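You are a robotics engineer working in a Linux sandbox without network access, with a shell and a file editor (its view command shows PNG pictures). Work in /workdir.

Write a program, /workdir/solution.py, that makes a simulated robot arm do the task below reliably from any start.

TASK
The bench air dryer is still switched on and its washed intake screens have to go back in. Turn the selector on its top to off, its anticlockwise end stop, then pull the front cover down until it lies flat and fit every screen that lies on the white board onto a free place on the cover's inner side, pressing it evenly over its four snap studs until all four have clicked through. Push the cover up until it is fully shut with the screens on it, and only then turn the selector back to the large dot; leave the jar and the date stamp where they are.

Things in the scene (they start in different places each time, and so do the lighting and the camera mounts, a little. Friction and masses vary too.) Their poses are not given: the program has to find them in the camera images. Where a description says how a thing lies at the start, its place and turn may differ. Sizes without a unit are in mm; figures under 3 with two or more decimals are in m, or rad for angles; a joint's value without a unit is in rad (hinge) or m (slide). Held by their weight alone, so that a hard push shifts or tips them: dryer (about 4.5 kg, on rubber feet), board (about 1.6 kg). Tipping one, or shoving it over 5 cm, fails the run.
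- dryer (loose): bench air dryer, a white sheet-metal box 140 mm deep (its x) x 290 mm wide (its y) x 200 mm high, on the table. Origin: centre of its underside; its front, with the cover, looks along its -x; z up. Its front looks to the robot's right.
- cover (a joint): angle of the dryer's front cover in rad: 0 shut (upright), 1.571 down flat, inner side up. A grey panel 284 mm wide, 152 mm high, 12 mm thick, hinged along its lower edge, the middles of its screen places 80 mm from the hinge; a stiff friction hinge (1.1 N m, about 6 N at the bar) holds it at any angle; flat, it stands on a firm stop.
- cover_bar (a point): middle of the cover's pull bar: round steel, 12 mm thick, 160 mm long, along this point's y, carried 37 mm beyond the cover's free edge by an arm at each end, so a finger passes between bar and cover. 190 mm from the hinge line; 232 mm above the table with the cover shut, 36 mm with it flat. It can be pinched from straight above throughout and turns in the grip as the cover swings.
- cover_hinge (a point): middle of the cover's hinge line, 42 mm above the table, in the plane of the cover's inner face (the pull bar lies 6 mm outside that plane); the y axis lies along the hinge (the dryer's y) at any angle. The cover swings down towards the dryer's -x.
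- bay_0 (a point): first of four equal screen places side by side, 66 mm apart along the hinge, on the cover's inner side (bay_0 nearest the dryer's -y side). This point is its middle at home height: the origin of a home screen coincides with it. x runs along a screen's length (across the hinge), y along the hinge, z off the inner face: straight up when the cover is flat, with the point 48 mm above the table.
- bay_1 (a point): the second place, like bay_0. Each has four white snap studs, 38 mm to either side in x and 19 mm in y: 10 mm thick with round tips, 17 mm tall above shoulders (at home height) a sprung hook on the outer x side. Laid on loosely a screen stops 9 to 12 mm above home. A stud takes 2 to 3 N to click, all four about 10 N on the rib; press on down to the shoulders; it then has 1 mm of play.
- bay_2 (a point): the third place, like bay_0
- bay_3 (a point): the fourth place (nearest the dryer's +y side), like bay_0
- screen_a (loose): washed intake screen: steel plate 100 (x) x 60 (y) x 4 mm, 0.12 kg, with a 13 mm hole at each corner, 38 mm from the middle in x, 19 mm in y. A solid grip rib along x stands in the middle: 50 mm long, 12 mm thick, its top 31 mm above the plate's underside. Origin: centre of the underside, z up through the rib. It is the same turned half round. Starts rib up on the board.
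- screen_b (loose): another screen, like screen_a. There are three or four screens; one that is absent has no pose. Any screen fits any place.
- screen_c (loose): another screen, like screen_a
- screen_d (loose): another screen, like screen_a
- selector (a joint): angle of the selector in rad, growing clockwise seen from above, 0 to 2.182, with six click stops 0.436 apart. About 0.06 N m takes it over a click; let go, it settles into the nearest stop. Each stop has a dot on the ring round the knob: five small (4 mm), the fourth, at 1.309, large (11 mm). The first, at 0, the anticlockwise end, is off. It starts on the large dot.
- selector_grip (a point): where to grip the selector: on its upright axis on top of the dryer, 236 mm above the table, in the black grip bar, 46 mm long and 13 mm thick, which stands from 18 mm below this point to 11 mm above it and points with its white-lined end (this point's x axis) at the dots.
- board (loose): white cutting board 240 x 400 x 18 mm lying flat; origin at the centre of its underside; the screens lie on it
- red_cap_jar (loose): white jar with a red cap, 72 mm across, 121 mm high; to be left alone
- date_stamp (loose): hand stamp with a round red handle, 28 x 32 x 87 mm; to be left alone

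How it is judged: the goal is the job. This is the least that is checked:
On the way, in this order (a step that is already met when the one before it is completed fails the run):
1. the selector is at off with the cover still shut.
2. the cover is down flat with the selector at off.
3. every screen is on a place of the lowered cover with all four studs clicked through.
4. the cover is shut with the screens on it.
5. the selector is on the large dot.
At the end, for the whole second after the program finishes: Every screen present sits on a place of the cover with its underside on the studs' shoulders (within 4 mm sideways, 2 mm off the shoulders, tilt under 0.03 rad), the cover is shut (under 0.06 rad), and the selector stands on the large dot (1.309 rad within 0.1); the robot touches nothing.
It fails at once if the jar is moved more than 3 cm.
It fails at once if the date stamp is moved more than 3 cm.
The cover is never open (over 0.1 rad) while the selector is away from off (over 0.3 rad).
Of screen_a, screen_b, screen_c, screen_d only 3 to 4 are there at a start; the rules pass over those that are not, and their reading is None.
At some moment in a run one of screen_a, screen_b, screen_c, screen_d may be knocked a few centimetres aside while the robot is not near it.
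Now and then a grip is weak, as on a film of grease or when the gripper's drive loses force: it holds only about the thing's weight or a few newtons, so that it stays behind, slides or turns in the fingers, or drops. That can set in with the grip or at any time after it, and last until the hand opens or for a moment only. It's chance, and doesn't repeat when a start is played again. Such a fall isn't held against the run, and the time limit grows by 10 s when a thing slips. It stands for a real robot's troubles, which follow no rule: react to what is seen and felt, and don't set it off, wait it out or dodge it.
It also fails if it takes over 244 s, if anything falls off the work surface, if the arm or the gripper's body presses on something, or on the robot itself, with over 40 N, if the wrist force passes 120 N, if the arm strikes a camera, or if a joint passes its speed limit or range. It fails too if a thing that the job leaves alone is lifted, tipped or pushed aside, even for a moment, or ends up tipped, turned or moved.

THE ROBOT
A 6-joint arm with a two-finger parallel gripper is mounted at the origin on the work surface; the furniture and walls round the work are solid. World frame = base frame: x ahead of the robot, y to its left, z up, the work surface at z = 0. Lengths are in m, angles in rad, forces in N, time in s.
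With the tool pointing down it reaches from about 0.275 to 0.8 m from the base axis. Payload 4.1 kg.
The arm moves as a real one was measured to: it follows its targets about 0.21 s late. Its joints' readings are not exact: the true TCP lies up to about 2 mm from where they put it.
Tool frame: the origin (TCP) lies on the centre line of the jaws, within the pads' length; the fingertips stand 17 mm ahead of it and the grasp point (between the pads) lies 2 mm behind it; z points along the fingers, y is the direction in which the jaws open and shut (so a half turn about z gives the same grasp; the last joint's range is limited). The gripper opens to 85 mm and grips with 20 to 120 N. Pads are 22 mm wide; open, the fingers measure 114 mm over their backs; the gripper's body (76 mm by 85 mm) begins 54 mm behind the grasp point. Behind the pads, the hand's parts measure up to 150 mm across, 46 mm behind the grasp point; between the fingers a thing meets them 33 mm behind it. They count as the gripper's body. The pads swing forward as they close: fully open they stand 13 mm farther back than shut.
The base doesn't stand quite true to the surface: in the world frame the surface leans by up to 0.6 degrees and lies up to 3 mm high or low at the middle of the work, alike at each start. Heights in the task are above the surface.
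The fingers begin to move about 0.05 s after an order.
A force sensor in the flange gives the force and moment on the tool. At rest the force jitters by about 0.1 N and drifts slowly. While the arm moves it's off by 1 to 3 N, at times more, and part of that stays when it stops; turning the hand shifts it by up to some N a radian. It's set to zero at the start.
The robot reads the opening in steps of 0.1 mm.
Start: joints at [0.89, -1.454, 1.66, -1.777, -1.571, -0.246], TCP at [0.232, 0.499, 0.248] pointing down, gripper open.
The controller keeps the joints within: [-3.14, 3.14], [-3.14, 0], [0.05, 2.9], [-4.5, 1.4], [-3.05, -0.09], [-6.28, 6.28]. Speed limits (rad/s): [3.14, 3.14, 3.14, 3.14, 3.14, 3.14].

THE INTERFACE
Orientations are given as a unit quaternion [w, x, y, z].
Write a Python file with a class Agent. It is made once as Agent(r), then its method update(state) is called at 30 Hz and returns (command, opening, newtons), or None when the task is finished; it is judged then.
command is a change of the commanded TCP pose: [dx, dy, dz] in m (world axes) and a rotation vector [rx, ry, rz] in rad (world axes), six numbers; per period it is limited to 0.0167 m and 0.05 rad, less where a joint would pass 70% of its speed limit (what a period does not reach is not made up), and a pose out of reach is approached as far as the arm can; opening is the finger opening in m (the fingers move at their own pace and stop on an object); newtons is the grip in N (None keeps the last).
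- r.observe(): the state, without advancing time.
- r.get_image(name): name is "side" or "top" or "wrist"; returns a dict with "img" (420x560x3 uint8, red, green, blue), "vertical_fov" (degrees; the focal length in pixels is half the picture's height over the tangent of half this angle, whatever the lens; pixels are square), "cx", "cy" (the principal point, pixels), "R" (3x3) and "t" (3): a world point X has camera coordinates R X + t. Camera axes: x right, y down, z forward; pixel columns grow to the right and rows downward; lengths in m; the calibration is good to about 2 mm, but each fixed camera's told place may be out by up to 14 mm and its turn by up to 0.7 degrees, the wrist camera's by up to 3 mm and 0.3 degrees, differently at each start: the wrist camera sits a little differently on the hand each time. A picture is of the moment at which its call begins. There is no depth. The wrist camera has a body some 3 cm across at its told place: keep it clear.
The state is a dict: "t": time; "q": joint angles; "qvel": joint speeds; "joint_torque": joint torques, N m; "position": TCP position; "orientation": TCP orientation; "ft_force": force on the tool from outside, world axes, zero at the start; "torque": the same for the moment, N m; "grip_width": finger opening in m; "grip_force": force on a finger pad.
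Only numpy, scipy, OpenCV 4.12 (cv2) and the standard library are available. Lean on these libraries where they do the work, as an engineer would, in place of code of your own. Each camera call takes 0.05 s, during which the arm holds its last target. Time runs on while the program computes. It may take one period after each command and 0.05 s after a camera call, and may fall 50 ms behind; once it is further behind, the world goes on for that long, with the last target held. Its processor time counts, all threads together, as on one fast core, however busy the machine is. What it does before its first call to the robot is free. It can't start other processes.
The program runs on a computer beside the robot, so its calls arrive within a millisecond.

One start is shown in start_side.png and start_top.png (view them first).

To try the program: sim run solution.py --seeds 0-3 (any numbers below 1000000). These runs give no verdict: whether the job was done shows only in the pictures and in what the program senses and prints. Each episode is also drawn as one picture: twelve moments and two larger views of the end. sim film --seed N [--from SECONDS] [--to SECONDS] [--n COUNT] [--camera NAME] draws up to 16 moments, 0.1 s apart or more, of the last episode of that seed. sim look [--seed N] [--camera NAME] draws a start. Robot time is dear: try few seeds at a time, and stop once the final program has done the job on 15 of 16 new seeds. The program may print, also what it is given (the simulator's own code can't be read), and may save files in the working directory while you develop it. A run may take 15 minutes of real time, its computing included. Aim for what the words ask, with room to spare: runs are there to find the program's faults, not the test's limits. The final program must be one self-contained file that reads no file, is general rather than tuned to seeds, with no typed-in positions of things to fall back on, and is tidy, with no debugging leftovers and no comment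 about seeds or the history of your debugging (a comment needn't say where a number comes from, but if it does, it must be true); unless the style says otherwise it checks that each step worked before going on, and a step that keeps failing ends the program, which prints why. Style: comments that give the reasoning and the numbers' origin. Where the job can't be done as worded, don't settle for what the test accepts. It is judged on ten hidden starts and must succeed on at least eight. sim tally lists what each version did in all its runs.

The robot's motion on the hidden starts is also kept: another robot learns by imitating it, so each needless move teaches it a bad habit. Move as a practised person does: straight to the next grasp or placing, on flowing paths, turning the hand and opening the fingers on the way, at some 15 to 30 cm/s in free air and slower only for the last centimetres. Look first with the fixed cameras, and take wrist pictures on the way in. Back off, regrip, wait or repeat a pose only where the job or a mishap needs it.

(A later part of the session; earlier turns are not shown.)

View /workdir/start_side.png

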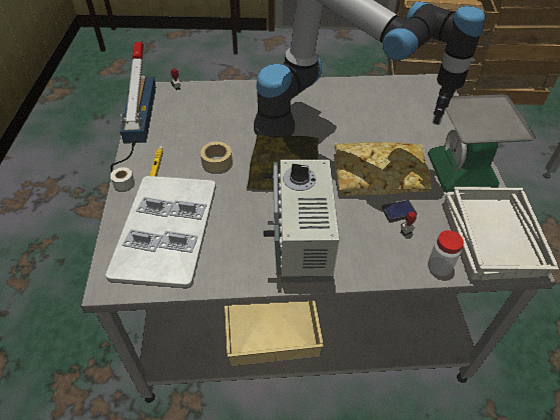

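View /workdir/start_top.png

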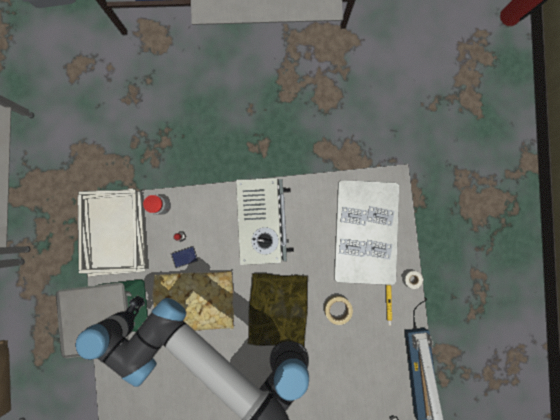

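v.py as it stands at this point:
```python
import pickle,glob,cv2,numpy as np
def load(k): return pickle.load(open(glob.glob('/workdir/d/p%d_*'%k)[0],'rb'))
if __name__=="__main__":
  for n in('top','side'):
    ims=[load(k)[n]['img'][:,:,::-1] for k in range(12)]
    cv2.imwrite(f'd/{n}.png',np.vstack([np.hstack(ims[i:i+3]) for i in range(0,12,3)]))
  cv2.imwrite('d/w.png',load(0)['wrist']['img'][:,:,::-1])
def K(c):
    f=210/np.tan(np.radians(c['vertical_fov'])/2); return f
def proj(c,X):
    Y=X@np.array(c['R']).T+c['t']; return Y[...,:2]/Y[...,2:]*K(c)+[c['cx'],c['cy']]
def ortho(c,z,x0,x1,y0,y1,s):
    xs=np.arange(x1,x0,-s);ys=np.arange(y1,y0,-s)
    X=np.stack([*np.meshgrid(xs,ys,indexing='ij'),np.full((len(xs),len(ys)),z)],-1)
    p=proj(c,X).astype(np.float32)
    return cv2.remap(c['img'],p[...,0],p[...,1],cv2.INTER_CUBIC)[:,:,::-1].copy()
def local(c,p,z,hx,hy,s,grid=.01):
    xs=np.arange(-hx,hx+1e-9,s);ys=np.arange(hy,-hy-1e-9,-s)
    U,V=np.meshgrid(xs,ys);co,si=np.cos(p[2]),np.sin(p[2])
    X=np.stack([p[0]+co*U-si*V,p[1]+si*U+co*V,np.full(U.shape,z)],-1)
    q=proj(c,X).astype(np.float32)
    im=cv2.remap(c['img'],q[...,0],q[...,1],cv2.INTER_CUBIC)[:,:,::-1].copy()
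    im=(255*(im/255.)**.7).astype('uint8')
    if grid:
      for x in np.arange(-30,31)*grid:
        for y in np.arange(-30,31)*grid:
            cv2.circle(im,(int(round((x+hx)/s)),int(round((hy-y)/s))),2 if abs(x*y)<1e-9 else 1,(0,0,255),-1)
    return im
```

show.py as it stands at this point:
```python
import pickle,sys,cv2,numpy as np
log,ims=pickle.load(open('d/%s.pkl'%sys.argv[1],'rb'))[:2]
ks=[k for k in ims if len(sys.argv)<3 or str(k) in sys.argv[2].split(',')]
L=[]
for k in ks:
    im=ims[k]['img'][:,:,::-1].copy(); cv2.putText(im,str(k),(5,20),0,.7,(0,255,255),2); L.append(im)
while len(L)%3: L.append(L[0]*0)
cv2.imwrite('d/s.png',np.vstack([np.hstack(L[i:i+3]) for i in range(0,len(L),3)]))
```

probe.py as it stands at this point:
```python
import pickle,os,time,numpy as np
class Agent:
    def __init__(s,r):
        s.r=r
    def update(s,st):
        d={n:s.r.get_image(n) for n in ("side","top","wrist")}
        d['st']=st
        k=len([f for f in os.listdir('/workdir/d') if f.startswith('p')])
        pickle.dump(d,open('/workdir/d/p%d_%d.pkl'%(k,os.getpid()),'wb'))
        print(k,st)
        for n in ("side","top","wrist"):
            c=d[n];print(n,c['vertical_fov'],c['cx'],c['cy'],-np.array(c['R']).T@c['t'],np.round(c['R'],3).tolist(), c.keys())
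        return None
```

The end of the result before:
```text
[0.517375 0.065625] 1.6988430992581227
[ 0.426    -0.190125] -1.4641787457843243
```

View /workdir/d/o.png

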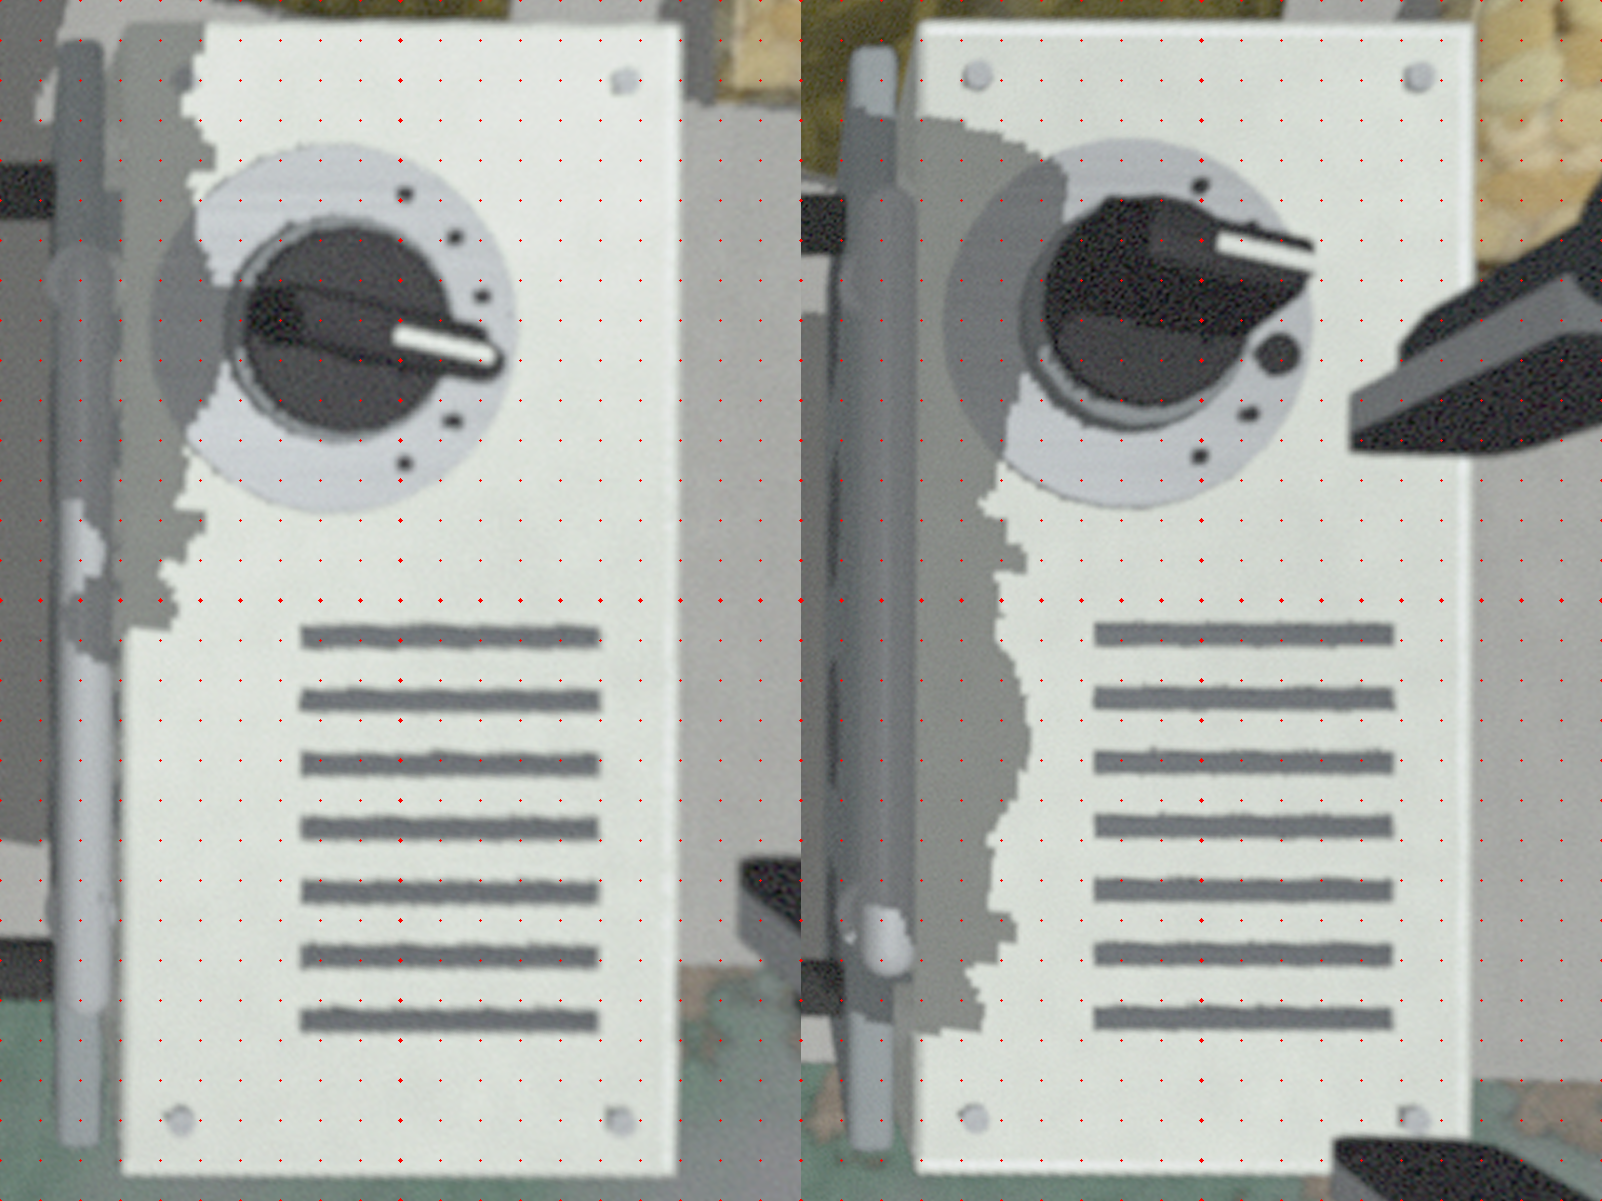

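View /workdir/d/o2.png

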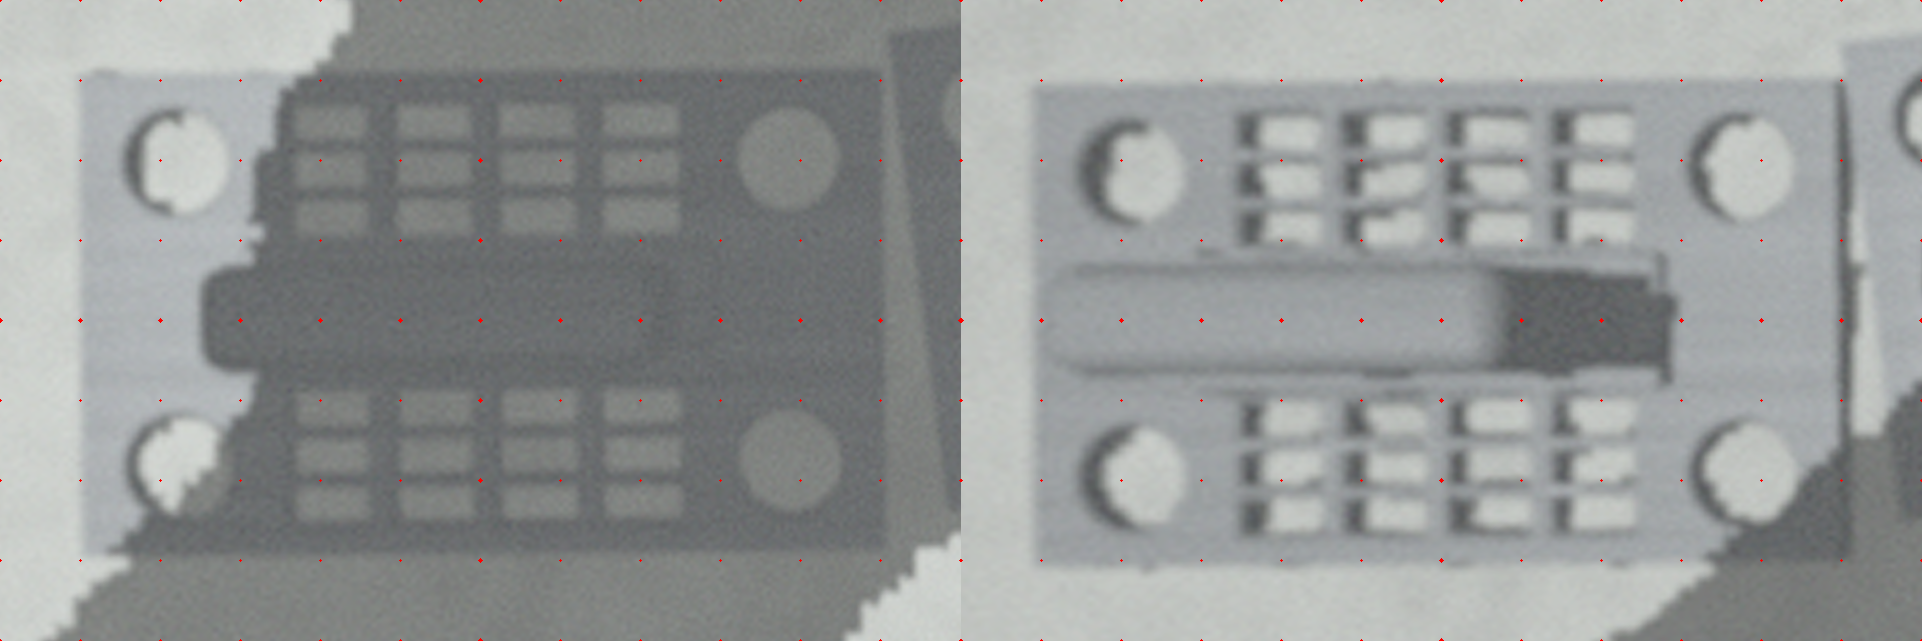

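```bash
cd /workdir; sed -i 's/^        print(k,st)/        return None/; s/^        k=len.*/        k=int(open("\/workdir\/d\/cur").read())/' probe.py; rm d/p*.pkl; for s in $(seq 0 29); do echo $s > d/cur; sim run probe.py --seeds $s >/dev/null; done; ls d | wc -l
cat > vis.py <<'E'
import cv2, numpy as np
from scipy.optimize import least_squares
cv2.setNumThreads(1)
MM=1e-3
def rot2(a):
    c,s=np.cos(a),np.sin(a); return np.array([[c,-s],[s,c]])
def box(x,y,w,h,step,inward=False):
    rows=[]
    for length,half,axis in ((w,h/2,1),(h,w/2,0)):
        n=max(1,round(length/step))
        for u in ((np.arange(n)+.5)/n-.5)*length:
            for sg in (-1,1):
                p,nn=[u,u],[0,0]; p[axis]=sg*half; nn[axis]=-sg if inward else sg
                rows.append([(x+p[0])*MM,(y+p[1])*MM,*nn])
    return np.array(rows)
def disc(x,y,r,n,inward=False):
    a=(np.arange(n)+.5)*2*np.pi/n; d=np.c_[np.cos(a),np.sin(a)]
    return np.c_[(d*r+[x,y])*MM,-d if inward else d]
DRYER=np.vstack([box(12.5,-9-16*i,75,5.5,6) for i in range(7)]+[disc(-17,68.5,27,40),box(0,0,139,288,10,True)])
BOARD=box(0,0,240,400,8,True)
SCR=np.vstack([box(0,0,100,60,3)]+[disc(x,y,6.5,14,True) for x in(-38,38) for y in(-19,19)])
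class View:
    def __init__(s,c):
        s.R,s.t=np.array(c['R']),np.array(c['t']); f=210/np.tan(np.radians(c['vertical_fov'])/2)
        s.K=np.array([[f,0,c['cx']],[0,f,c['cy']],[0,0,1]])
        s.g=np.log(cv2.cvtColor(c['img'],cv2.COLOR_RGB2GRAY).astype(np.float32)+12)
    def edges(s,z,lo,hi,px,eps=.04):
        n=np.ceil((np.array(hi)-lo)/px).astype(int)
        H=s.K@np.c_[s.R[:,0]*px,s.R[:,1]*px,s.R@[lo[0],lo[1],z]+s.t]
        im=cv2.warpPerspective(s.g,H,tuple(n),flags=cv2.INTER_LINEAR|cv2.WARP_INVERSE_MAP,borderMode=cv2.BORDER_REPLICATE)
        g=np.dstack(cv2.spatialGradient(im)) if 0 else np.dstack([cv2.Sobel(im,-1,1,0),cv2.Sobel(im,-1,0,1)])/8
        return g/np.sqrt((g**2).sum(2,keepdims=True)+eps**2)
def search(E,model,lo,px,yaws):
    best=np.full(E.shape[:2],-1,np.float32);arg=np.zeros_like(best)
    r=int(np.linalg.norm(model[:,:2],axis=1).max()/px)+2
    P=cv2.copyMakeBorder(E,r,r,r,r,cv2.BORDER_CONSTANT)
    for a in yaws:
        T=np.zeros((2*r+1,2*r+1,2),np.float32); R=rot2(a)
        ij=np.round(model[:,:2]@R.T/px).astype(int)+r
        np.add.at(T,(ij[:,1],ij[:,0]),model[:,2:]@R.T/len(model))
        S=cv2.matchTemplate(P,T,cv2.TM_CCORR)
        arg[S>best]=a;best=np.maximum(best,S)
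    return best,arg
def peak(best,arg,lo,px):
    j,i=np.unravel_index(best.argmax(),best.shape);return np.array([lo[0]+i*px,lo[1]+j*px,arg[j,i]]),best[j,i]
E
cat > t1.py <<'E'
from v import *; from vis import *; import time
tiles=[];out={}
for k in range(30):
    d=load(k);t0=time.time();top=View(d['top']);side=View(d['side'])
    lo=np.array([.25,-.6]);hi=[.8,.5]
    D,sd=peak(*search(top.edges(.2,lo,hi,.003),DRYER,lo,.003,np.pi/2+np.radians(np.arange(-30,31,2))),lo,.003)
    t1=time.time()
    B,sb=peak(*search(side.edges(.018,lo,hi,.005),BOARD,lo,.005,np.pi/2+np.radians(np.arange(-50,51,2))),lo,.005)
    t2=time.time()
    lo=B[:2]-.22;hi=B[:2]+.22
    b,a=search(side.edges(.022,lo,hi,.002),SCR,lo,.002,np.radians(np.arange(0,180,4)))
    t3=time.time()
    S=[]
    for i in range(5):
        p,sc=peak(b,a,lo,.002);S.append((p,sc))
        c=(p[:2]-lo)/.002;cv2.fillConvexPoly(b,cv2.boxPoints((tuple(c),(88,52),np.degrees(p[2]))).astype(int),-1)
    Ds,_=peak(*search(side.edges(.2,D[:2]-.2,D[:2]+.2,.002),DRYER,D[:2]-.2,.002,D[2]+np.radians(np.arange(-3,3.1,1))),D[:2]-.2,.002)
    print(k,np.round(D,3),np.round(Ds-D,3),'%.2f'%sd,np.round(B,3),'%.2f'%sb,np.round([s[1] for s in S],2),np.round([t1-t0,t2-t1,t3-t2],2))
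    D=Ds
    im=np.full((330,330,3),255,np.uint8)
    def dr(p,x,y,w,h,col):
        q=np.array([[-w,-h],[w,-h],[w,h],[-w,h]])/2+[x,y]
        q=(q*MM@rot2(p[2]).T+p[:2]-D[:2])@rot2(D[2])
        cv2.polylines(im,[np.c_[165-q[:,1]*600,-q[:,0]*600-20].astype(np.int32)],True,col)
    dr(D,-72-76,0,152,284,(0,0,0));dr(D,-262,0,12,172,(0,0,0));dr(B,0,0,240,400,(0,160,0))
    for p,sc in S[:4]:
        if sc>.33: dr(p,0,0,100,60,(255,0,0));dr(p,0,0,50,12,(0,0,255))
    cv2.putText(im,str(k),(5,20),0,.7,(0,0,0),2);tiles.append(im);out[k]=(D,B,S)
cv2.imwrite('d/o.png',np.vstack([np.hstack(tiles[i:i+6]) for i in range(0,30,6)]));pickle.dump(out,open('d/coarse.pkl','wb'))
E
python3 t1.py
```

View /workdir/d/o.png

```text
38
0 [0.526 0.066 1.676] [-0.01   0.     0.017] 0.93 [ 0.5  -0.22  1.78] 0.94 [0.83 0.76 0.69 0.43 0.32] [1.04 1.11 1.02]
1 [0.532 0.117 1.78 ] [ 0.014 -0.018 -0.017] 0.95 [ 0.485 -0.22   1.71 ] 0.88 [0.86 0.79 0.71 0.41 0.35] [1.03 1.1  1.03]
2 [0.532 0.222 1.571] [0.014 0.    0.035] 0.94 [ 0.535 -0.255  1.571] 0.79 [0.79 0.73 0.68 0.35 0.33] [1.03 1.1  1.03]
3 [0.544 0.186 1.71 ] [ 0.012  0.012 -0.017] 0.93 [ 0.515 -0.24   1.745] 0.94 [0.82 0.75 0.71 0.28 0.27] [1.05 1.1  1.03]
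4 [0.541 0.174 1.676] [ 0.008 -0.012  0.   ] 0.87 [ 0.505 -0.27   1.641] 0.88 [0.76 0.66 0.62 0.35 0.34] [1.03 1.09 1.02]
5 [0.535 0.087 1.606] [ 0.    -0.004  0.035] 0.89 [ 0.51  -0.25   1.745] 0.90 [0.76 0.72 0.69 0.31 0.3 ] [1.02 1.09 1.03]
6 [0.544 0.078 1.71 ] [ 0.014  0.02  -0.017] 0.92 [ 0.51  -0.235  1.78 ] 0.83 [0.75 0.64 0.59 0.29 0.28] [1.03 1.1  1.04]
7 [0.526 0.165 1.571] [-0.002  0.002  0.   ] 0.93 [ 0.5   -0.215  1.676] 0.94 [0.8  0.58 0.58 0.34 0.33] [1.05 1.12 1.04]
8 [0.547 0.138 1.571] [-0.006 -0.006 -0.017] 0.91 [ 0.51  -0.305  1.641] 0.87 [0.59 0.58 0.55 0.32 0.31] [1.07 1.19 1.04]
9 [0.547 0.237 1.71 ] [-0.01  -0.006  0.035] 0.92 [ 0.49  -0.29   1.222] 0.81 [0.83 0.8  0.79 0.77 0.36] [1.05 1.1  1.03]
10 [0.535 0.123 1.571] [-0.004  0.01   0.017] 0.95 [ 0.46  -0.26   1.326] 0.90 [0.87 0.84 0.81 0.68 0.34] [1.05 1.11 1.02]
11 [0.523 0.108 1.571] [ 0.024 -0.008  0.017] 0.96 [ 0.505 -0.27   2.094] 0.89 [0.7  0.66 0.61 0.58 0.33] [1.08 1.1  1.05]
12 [0.55  0.201 1.676] [-0.006 -0.012  0.017] 0.94 [ 0.5   -0.315  1.536] 0.94 [0.76 0.7  0.7  0.62 0.42] [1.05 1.11 1.05]
13 [0.52  0.156 1.71 ] [-0.03  -0.01   0.035] 0.91 [ 0.475 -0.315  1.326] 0.92 [0.71 0.68 0.67 0.32 0.31] [1.05 1.11 1.03]
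14 [0.547 0.099 1.641] [ 0.016 -0.024  0.   ] 0.95 [ 0.52  -0.3    1.606] 0.86 [0.81 0.78 0.71 0.33 0.33] [1.03 1.11 1.04]
15 [0.529 0.201 1.641] [-0.002  0.002 -0.017] 0.87 [ 0.48  -0.325  1.536] 0.91 [0.62 0.6  0.54 0.36 0.35] [1.06 1.12 1.05]
16 [0.538 0.054 1.571] [0.024 0.    0.017] 0.95 [ 0.53  -0.325  1.536] 0.90 [0.79 0.77 0.7  0.37 0.36] [1.05 1.12 1.05]
17 [0.538 0.18  1.676] [ 0.004 -0.018 -0.017] 0.89 [ 0.48  -0.22   1.815] 0.93 [0.83 0.7  0.67 0.62 0.36] [1.06 1.12 1.04]
18 [0.523 0.189 1.571] [-0.004  0.002  0.035] 0.92 [ 0.495 -0.32   1.536] 0.93 [0.81 0.81 0.74 0.65 0.37] [1.05 1.1  1.03]
19 [0.532 0.168 1.676] [ 0.01 -0.02  0.  ] 0.90 [ 0.53  -0.31   1.501] 0.93 [0.86 0.86 0.79 0.36 0.34] [1.04 1.11 1.02]
20 [0.505 0.138 1.71 ] [0.022 0.    0.017] 0.93 [ 0.53  -0.31   1.571] 0.95 [0.77 0.75 0.74 0.34 0.33] [1.03 1.09 1.04]
21 [0.541 0.099 1.536] [-0.018 -0.014  0.017] 0.92 [ 0.495 -0.28   1.85 ] 0.90 [0.81 0.74 0.69 0.35 0.3 ] [1.05 1.1  1.04]
22 [0.547 0.168 1.676] [-0.012  0.006  0.017] 0.92 [ 0.495 -0.32   1.676] 0.94 [0.66 0.59 0.57 0.35 0.32] [1.04 1.1  1.03]
23 [0.55  0.141 1.676] [-0.012 -0.004  0.   ] 0.90 [ 0.49  -0.27   1.466] 0.96 [0.63 0.63 0.45 0.35 0.34] [1.03 1.14 1.04]
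24 [0.541 0.108 1.641] [ 0.024 -0.03   0.   ] 0.88 [ 0.51  -0.34   1.571] 0.82 [0.72 0.65 0.62 0.38 0.35] [1.03 1.1  1.02]
25 [0.526 0.183 1.606] [ 0.014  0.024 -0.017] 0.92 [ 0.49  -0.29   1.501] 0.94 [0.6  0.56 0.53 0.49 0.36] [1.03 1.09 1.02]
26 [0.532 0.093 1.71 ] [ 0.026 -0.01   0.017] 0.93 [ 0.51  -0.26   1.955] 0.87 [0.83 0.8  0.77 0.33 0.29] [1.04 1.11 1.07]
27 [0.529 0.165 1.78 ] [-0.01   0.016 -0.017] 0.93 [ 0.505 -0.255  1.676] 0.97 [0.84 0.72 0.71 0.33 0.33] [1.06 1.12 1.04]
28 [0.517 0.252 1.71 ] [ 0.012 -0.006 -0.017] 0.94 [ 0.515 -0.295  1.641] 0.94 [0.78 0.77 0.72 0.37 0.33] [1.04 1.11 1.04]
29 [0.526 0.225 1.606] [0.006 0.01  0.   ] 0.89 [ 0.51  -0.285  1.78 ] 0.89 [0.71 0.68 0.66 0.3  0.28] [1.05 1.11 1.04]
```

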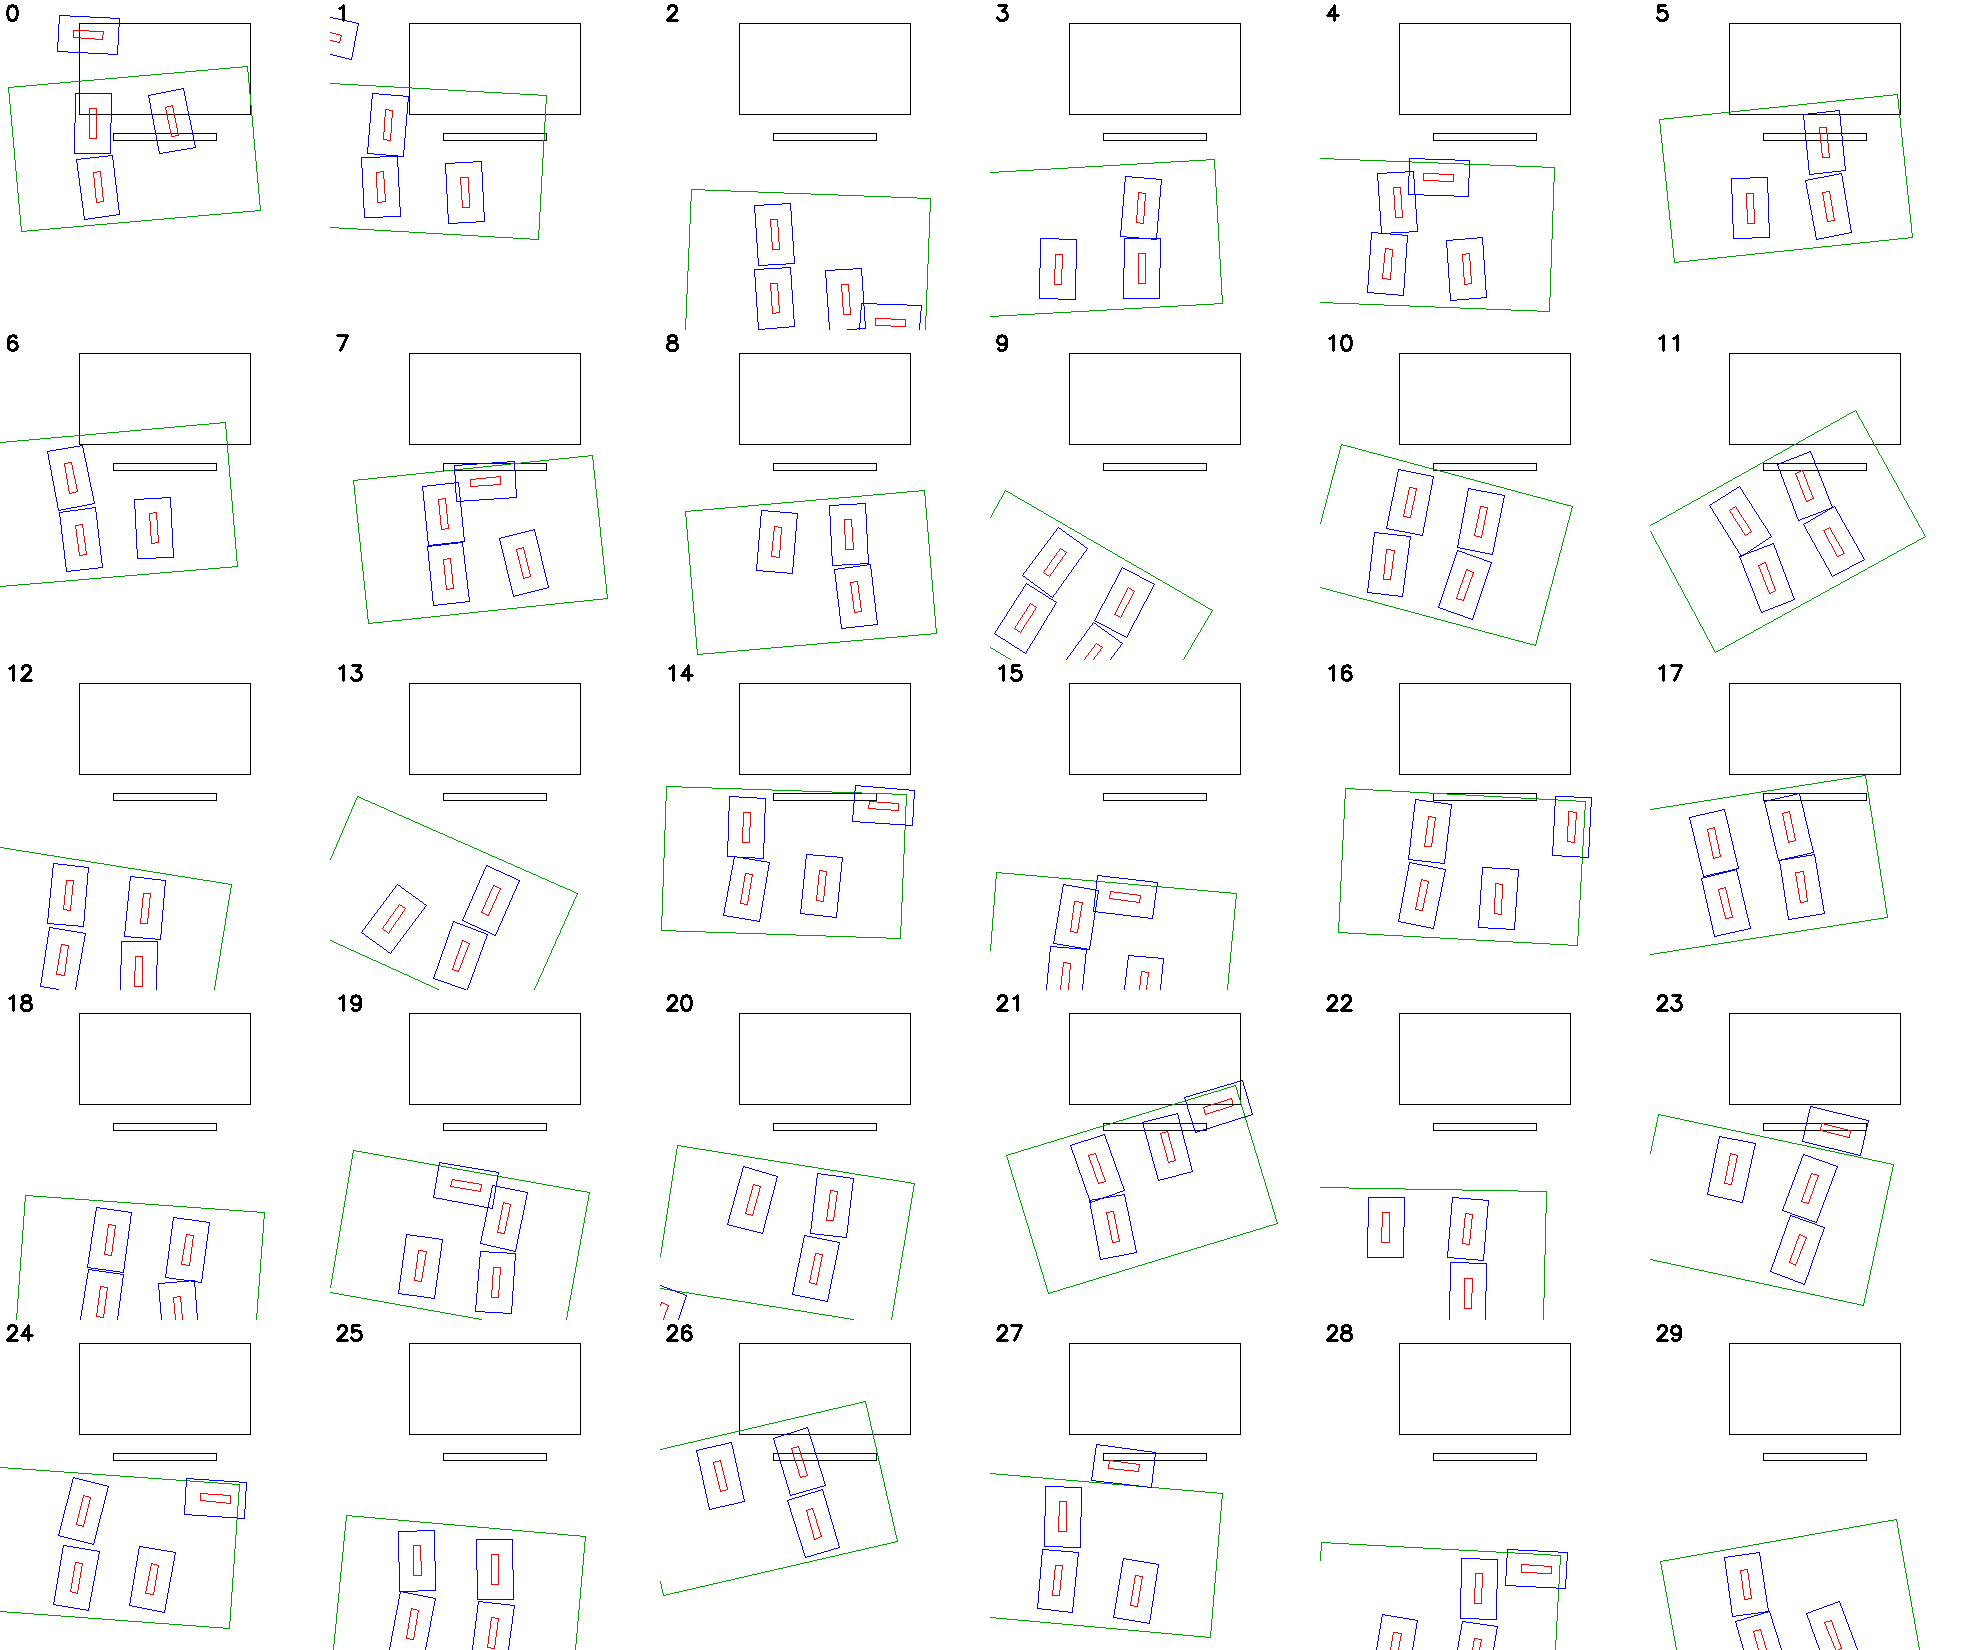

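```bash
cd /workdir; cat >> vis.py <<'E'
def project(v,X):
    Y=(X@v.R.T+v.t)@v.K.T; return (Y[...,:2]/Y[...,2:]).astype(np.float32)
def refine(v,model,pose,z,reaches=(.005,.0025,.0015),free_z=True):
    p=np.r_[pose[:3],z]
    def world(p,pts): return np.concatenate([pts@rot2(p[2]).T+p[:2],np.full(pts.shape[:-1]+(1,),p[3])],-1)
    g=cv2.GaussianBlur(v.g,(0,0),.7)
    for reach in reaches:
        s=np.linspace(-reach,reach,25)
        uv=project(v,world(p,model[:,None,:2]+s[:,None]*model[:,None,2:]))
        prof=cv2.remap(g,uv[...,0],uv[...,1],cv2.INTER_CUBIC,borderValue=np.nan)
        d=np.nan_to_num(np.gradient(prof,s,axis=1))*MM
        k=d.argmax(1);i=np.arange(len(k));ok=(k>0)&(k<24)&(d[i,k]>.03)
        i,k=i[ok],k[ok];a,b,c=d[i,k-1],d[i,k],d[i,k+1]
        off=s[k]+(s[1]-s[0])*.5*(a-c)/(a-2*b+c-1e-9)
        X=world(p,model[i,:2]+off[:,None]*model[i,2:]);C=-v.R.T@v.t
        def res(q):
            Y=C+(X-C)*((q[3]-C[2])/(X[:,2:]-C[2]))
            return np.r_[(((Y[:,:2]-q[:2])@rot2(q[2])-model[i,:2])*model[i,2:]).sum(1)/MM,(q[3]-z)/MM*(.05 if free_z else 100)]
        r=least_squares(res,p,loss='cauchy',f_scale=max(.4,reach/MM/4),x_scale=[MM,MM,.01,MM]);p=r.x
    return p,(abs(r.fun)<.6).sum()/len(model)
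DRY2=np.vstack([box(12.5,-9-16*i,75,5.5,3) for i in range(7)]+[disc(-17,68.5,46,60)]+[disc(-17+38*np.cos(a),68.5+38*np.sin(a),2,8) for a in np.radians([62.5,37.5,12.5,-37.5,-62.5])])
E
python3 - <<'E'
from v import *; from vis import *
log,ims=pickle.load(open('d/e1.pkl','rb'))
for k in (0,'m0',1,'m1',2,'m2',3,'m3',4):
    print(k,*refine(View(ims[k]),DRY2,[.517,.0656,1.699],.2))
for k in (5,6,7,8,'m7','m8'):
    print(k,*refine(View(ims[k]),SCR,[.426,-.190,-1.464],.022))
L=[cv2.resize((255*(load(k)['wrist']['img'][250:380,70:450,::-1]/255.)**.6).astype('uint8'),None,fx=2.4,fy=2.4,interpolation=cv2.INTER_CUBIC) for k in range(8)]
cv2.imwrite('d/o.png',np.vstack([np.hstack(L[i:i+2]) for i in range(0,8,2)]))
E
cat base.txt vis.py > e2.py; cat >> e2.py <<'E'
class Agent(Base):
    name='e2'
    def job(s):
        D=np.array([.532,.117,1.78])
        def W(x,y,z,a): return np.r_[D[:2]+rot2(D[2])@[x,y],z,D[2]+a]
        yield from s.move([.3,.4,.36,.8],blend=.06)
        yield from s.move(W(-.017,.04,.34,-np.pi)); yield from s.wait(.5); s.snap(0)
        v=View(s.ims[0]);lo=D[:2]-.2
        D,sc=peak(*search(v.edges(.2,lo,lo+.4,.002),DRYER,lo,.002,D[2]+np.radians([-2,0,2])),lo,.002)
        D,q=refine(v,DRY2,D,.2);print(D,sc,q)
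        s.op=.04; s.N=20; a=-np.pi-np.radians(12.5)
        yield from s.move(W(-.017,.0685,.28,a),blend=.01)
        yield from s.move(W(-.017,.0685,.24,a),v=.08);yield from s.wait(.5);s.snap(1)
        print('close',s.st['t']);s.op=0;yield from s.wait(1);s.snap(2)
        print('turn',s.st['t']);yield from s.move(W(-.017,.0685,.24,a+1.33),v=.15);yield from s.wait(.6);s.snap(3)
        print('open',s.st['t']);s.op=.04;yield from s.wait(.5)
        yield from s.move(W(-.017,.0685,.28,a+1.33));s.snap(4)
        yield from s.move(W(-.078,0,.28,-np.pi/2));yield from s.wait(.4);s.snap(5)
        yield from s.move(W(-.078,0,.24,-np.pi/2),v=.08);yield from s.wait(.4);s.snap(6)
        print('close',s.st['t']);s.op=0;yield from s.wait(1);s.snap(7)
        print('arc',s.st['t']);F0=s.st['ft_force']
        for u in np.linspace(0,1,150):
            th=1.571*(1-np.cos(np.pi*u))/2
            s.cmd=W(-.072-.19*np.sin(th)-.006*np.cos(th),0,.042+.008+.19*np.cos(th)-.006*np.sin(th),-np.pi/2);yield
            if np.linalg.norm(s.st['ft_force']-F0)>25: print('stop',th);break
        yield from s.wait(.5);s.snap(8);s.snap('s','side');s.snap('t','top')
        print('open',s.st['t']);s.op=.03;yield from s.wait(.5)
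        yield from s.move(s.cmd+[0,0,.08,0])
        for k,g in enumerate([W(-.2,0,.18,-np.pi),W(-.152,-.033,.13,-np.pi),W(-.152,.033,.10,-np.pi)]):
            yield from s.move(g);yield from s.wait(.5);s.snap(9+k)
E
sim run e2.py --seeds 1; python3 show.py e2
cat > pl.py <<'E'
import pickle,sys,numpy as np
log=pickle.load(open('d/%s.pkl'%sys.argv[1],'rb'))[0]
np.set_printoptions(suppress=True,linewidth=200)
for st,c,op in log[::int(sys.argv[4])]:
    if float(sys.argv[2])<st['t']<float(sys.argv[3]): print('%.2f'%st['t'],np.round(c*1000,1),np.round(st['position']*1000,1),np.round(st['ft_force'],1),np.round(st['torque'],2),round(st['grip_width']*1000,1),round(st['grip_force'],1))
E
```

View /workdir/d/o.png

View /workdir/d/s.png

```text
0 [0.51773315 0.06593086 1.6961175  0.19923025] 0.8619246861924686
m0 [0.51758332 0.06582096 1.69648523 0.19932092] 0.893305439330544
1 [0.51729782 0.06591134 1.69401454 0.19944411] 0.8640167364016736
m1 [0.51726562 0.06577467 1.69500797 0.19943121] 0.891213389121339
2 [0.51709358 0.06373969 1.69571922 0.20032672] 0.8828451882845189
m2 [0.5170169  0.06416548 1.69566119 0.20000526] 0.9037656903765691
3 [0.51540441 0.06125123 1.69720309 0.20056582] 0.8556485355648535
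m3 [0.51535774 0.06132473 1.6980228  0.20047805] 0.8410041841004184
4 [0.51553492 0.06089784 1.6980421  0.20023351] 0.8702928870292888
5 [ 0.42859935 -0.19133187 -1.46283828  0.02320186] 0.6481481481481481
6 [ 0.42691949 -0.19128278 -1.45635113  0.02389604] 0.845679012345679
7 [ 0.42709323 -0.19052309 -1.45640091  0.02289588] 0.8580246913580247
8 [ 0.42581805 -0.19270778 -1.45724911  0.02550251] 0.7037037037037037
m7 [ 0.42702249 -0.19063321 -1.4552616   0.02306612] 0.845679012345679
m8 [ 0.42606284 -0.19205736 -1.45688607  0.02488665] 0.7530864197530864
seed 1: ran (26.37 s)
  peaks (forces smoothed over 0.04 s; joint_speed as a share of its limit): {'wrist_N': 30.86, 'joint_speed': 0.4}
  printed:
    [0.54280244 0.10277119 1.7839747  0.19845021] 0.91643655 0.9414225941422594
    close 5.4833
    turn 6.5333
    open 9.15
    close 12.5333
    arc 13.5833
    open 19.1333
seed 1 drawn, picture: /workdir/pics/film_44_1.png
1 run
```

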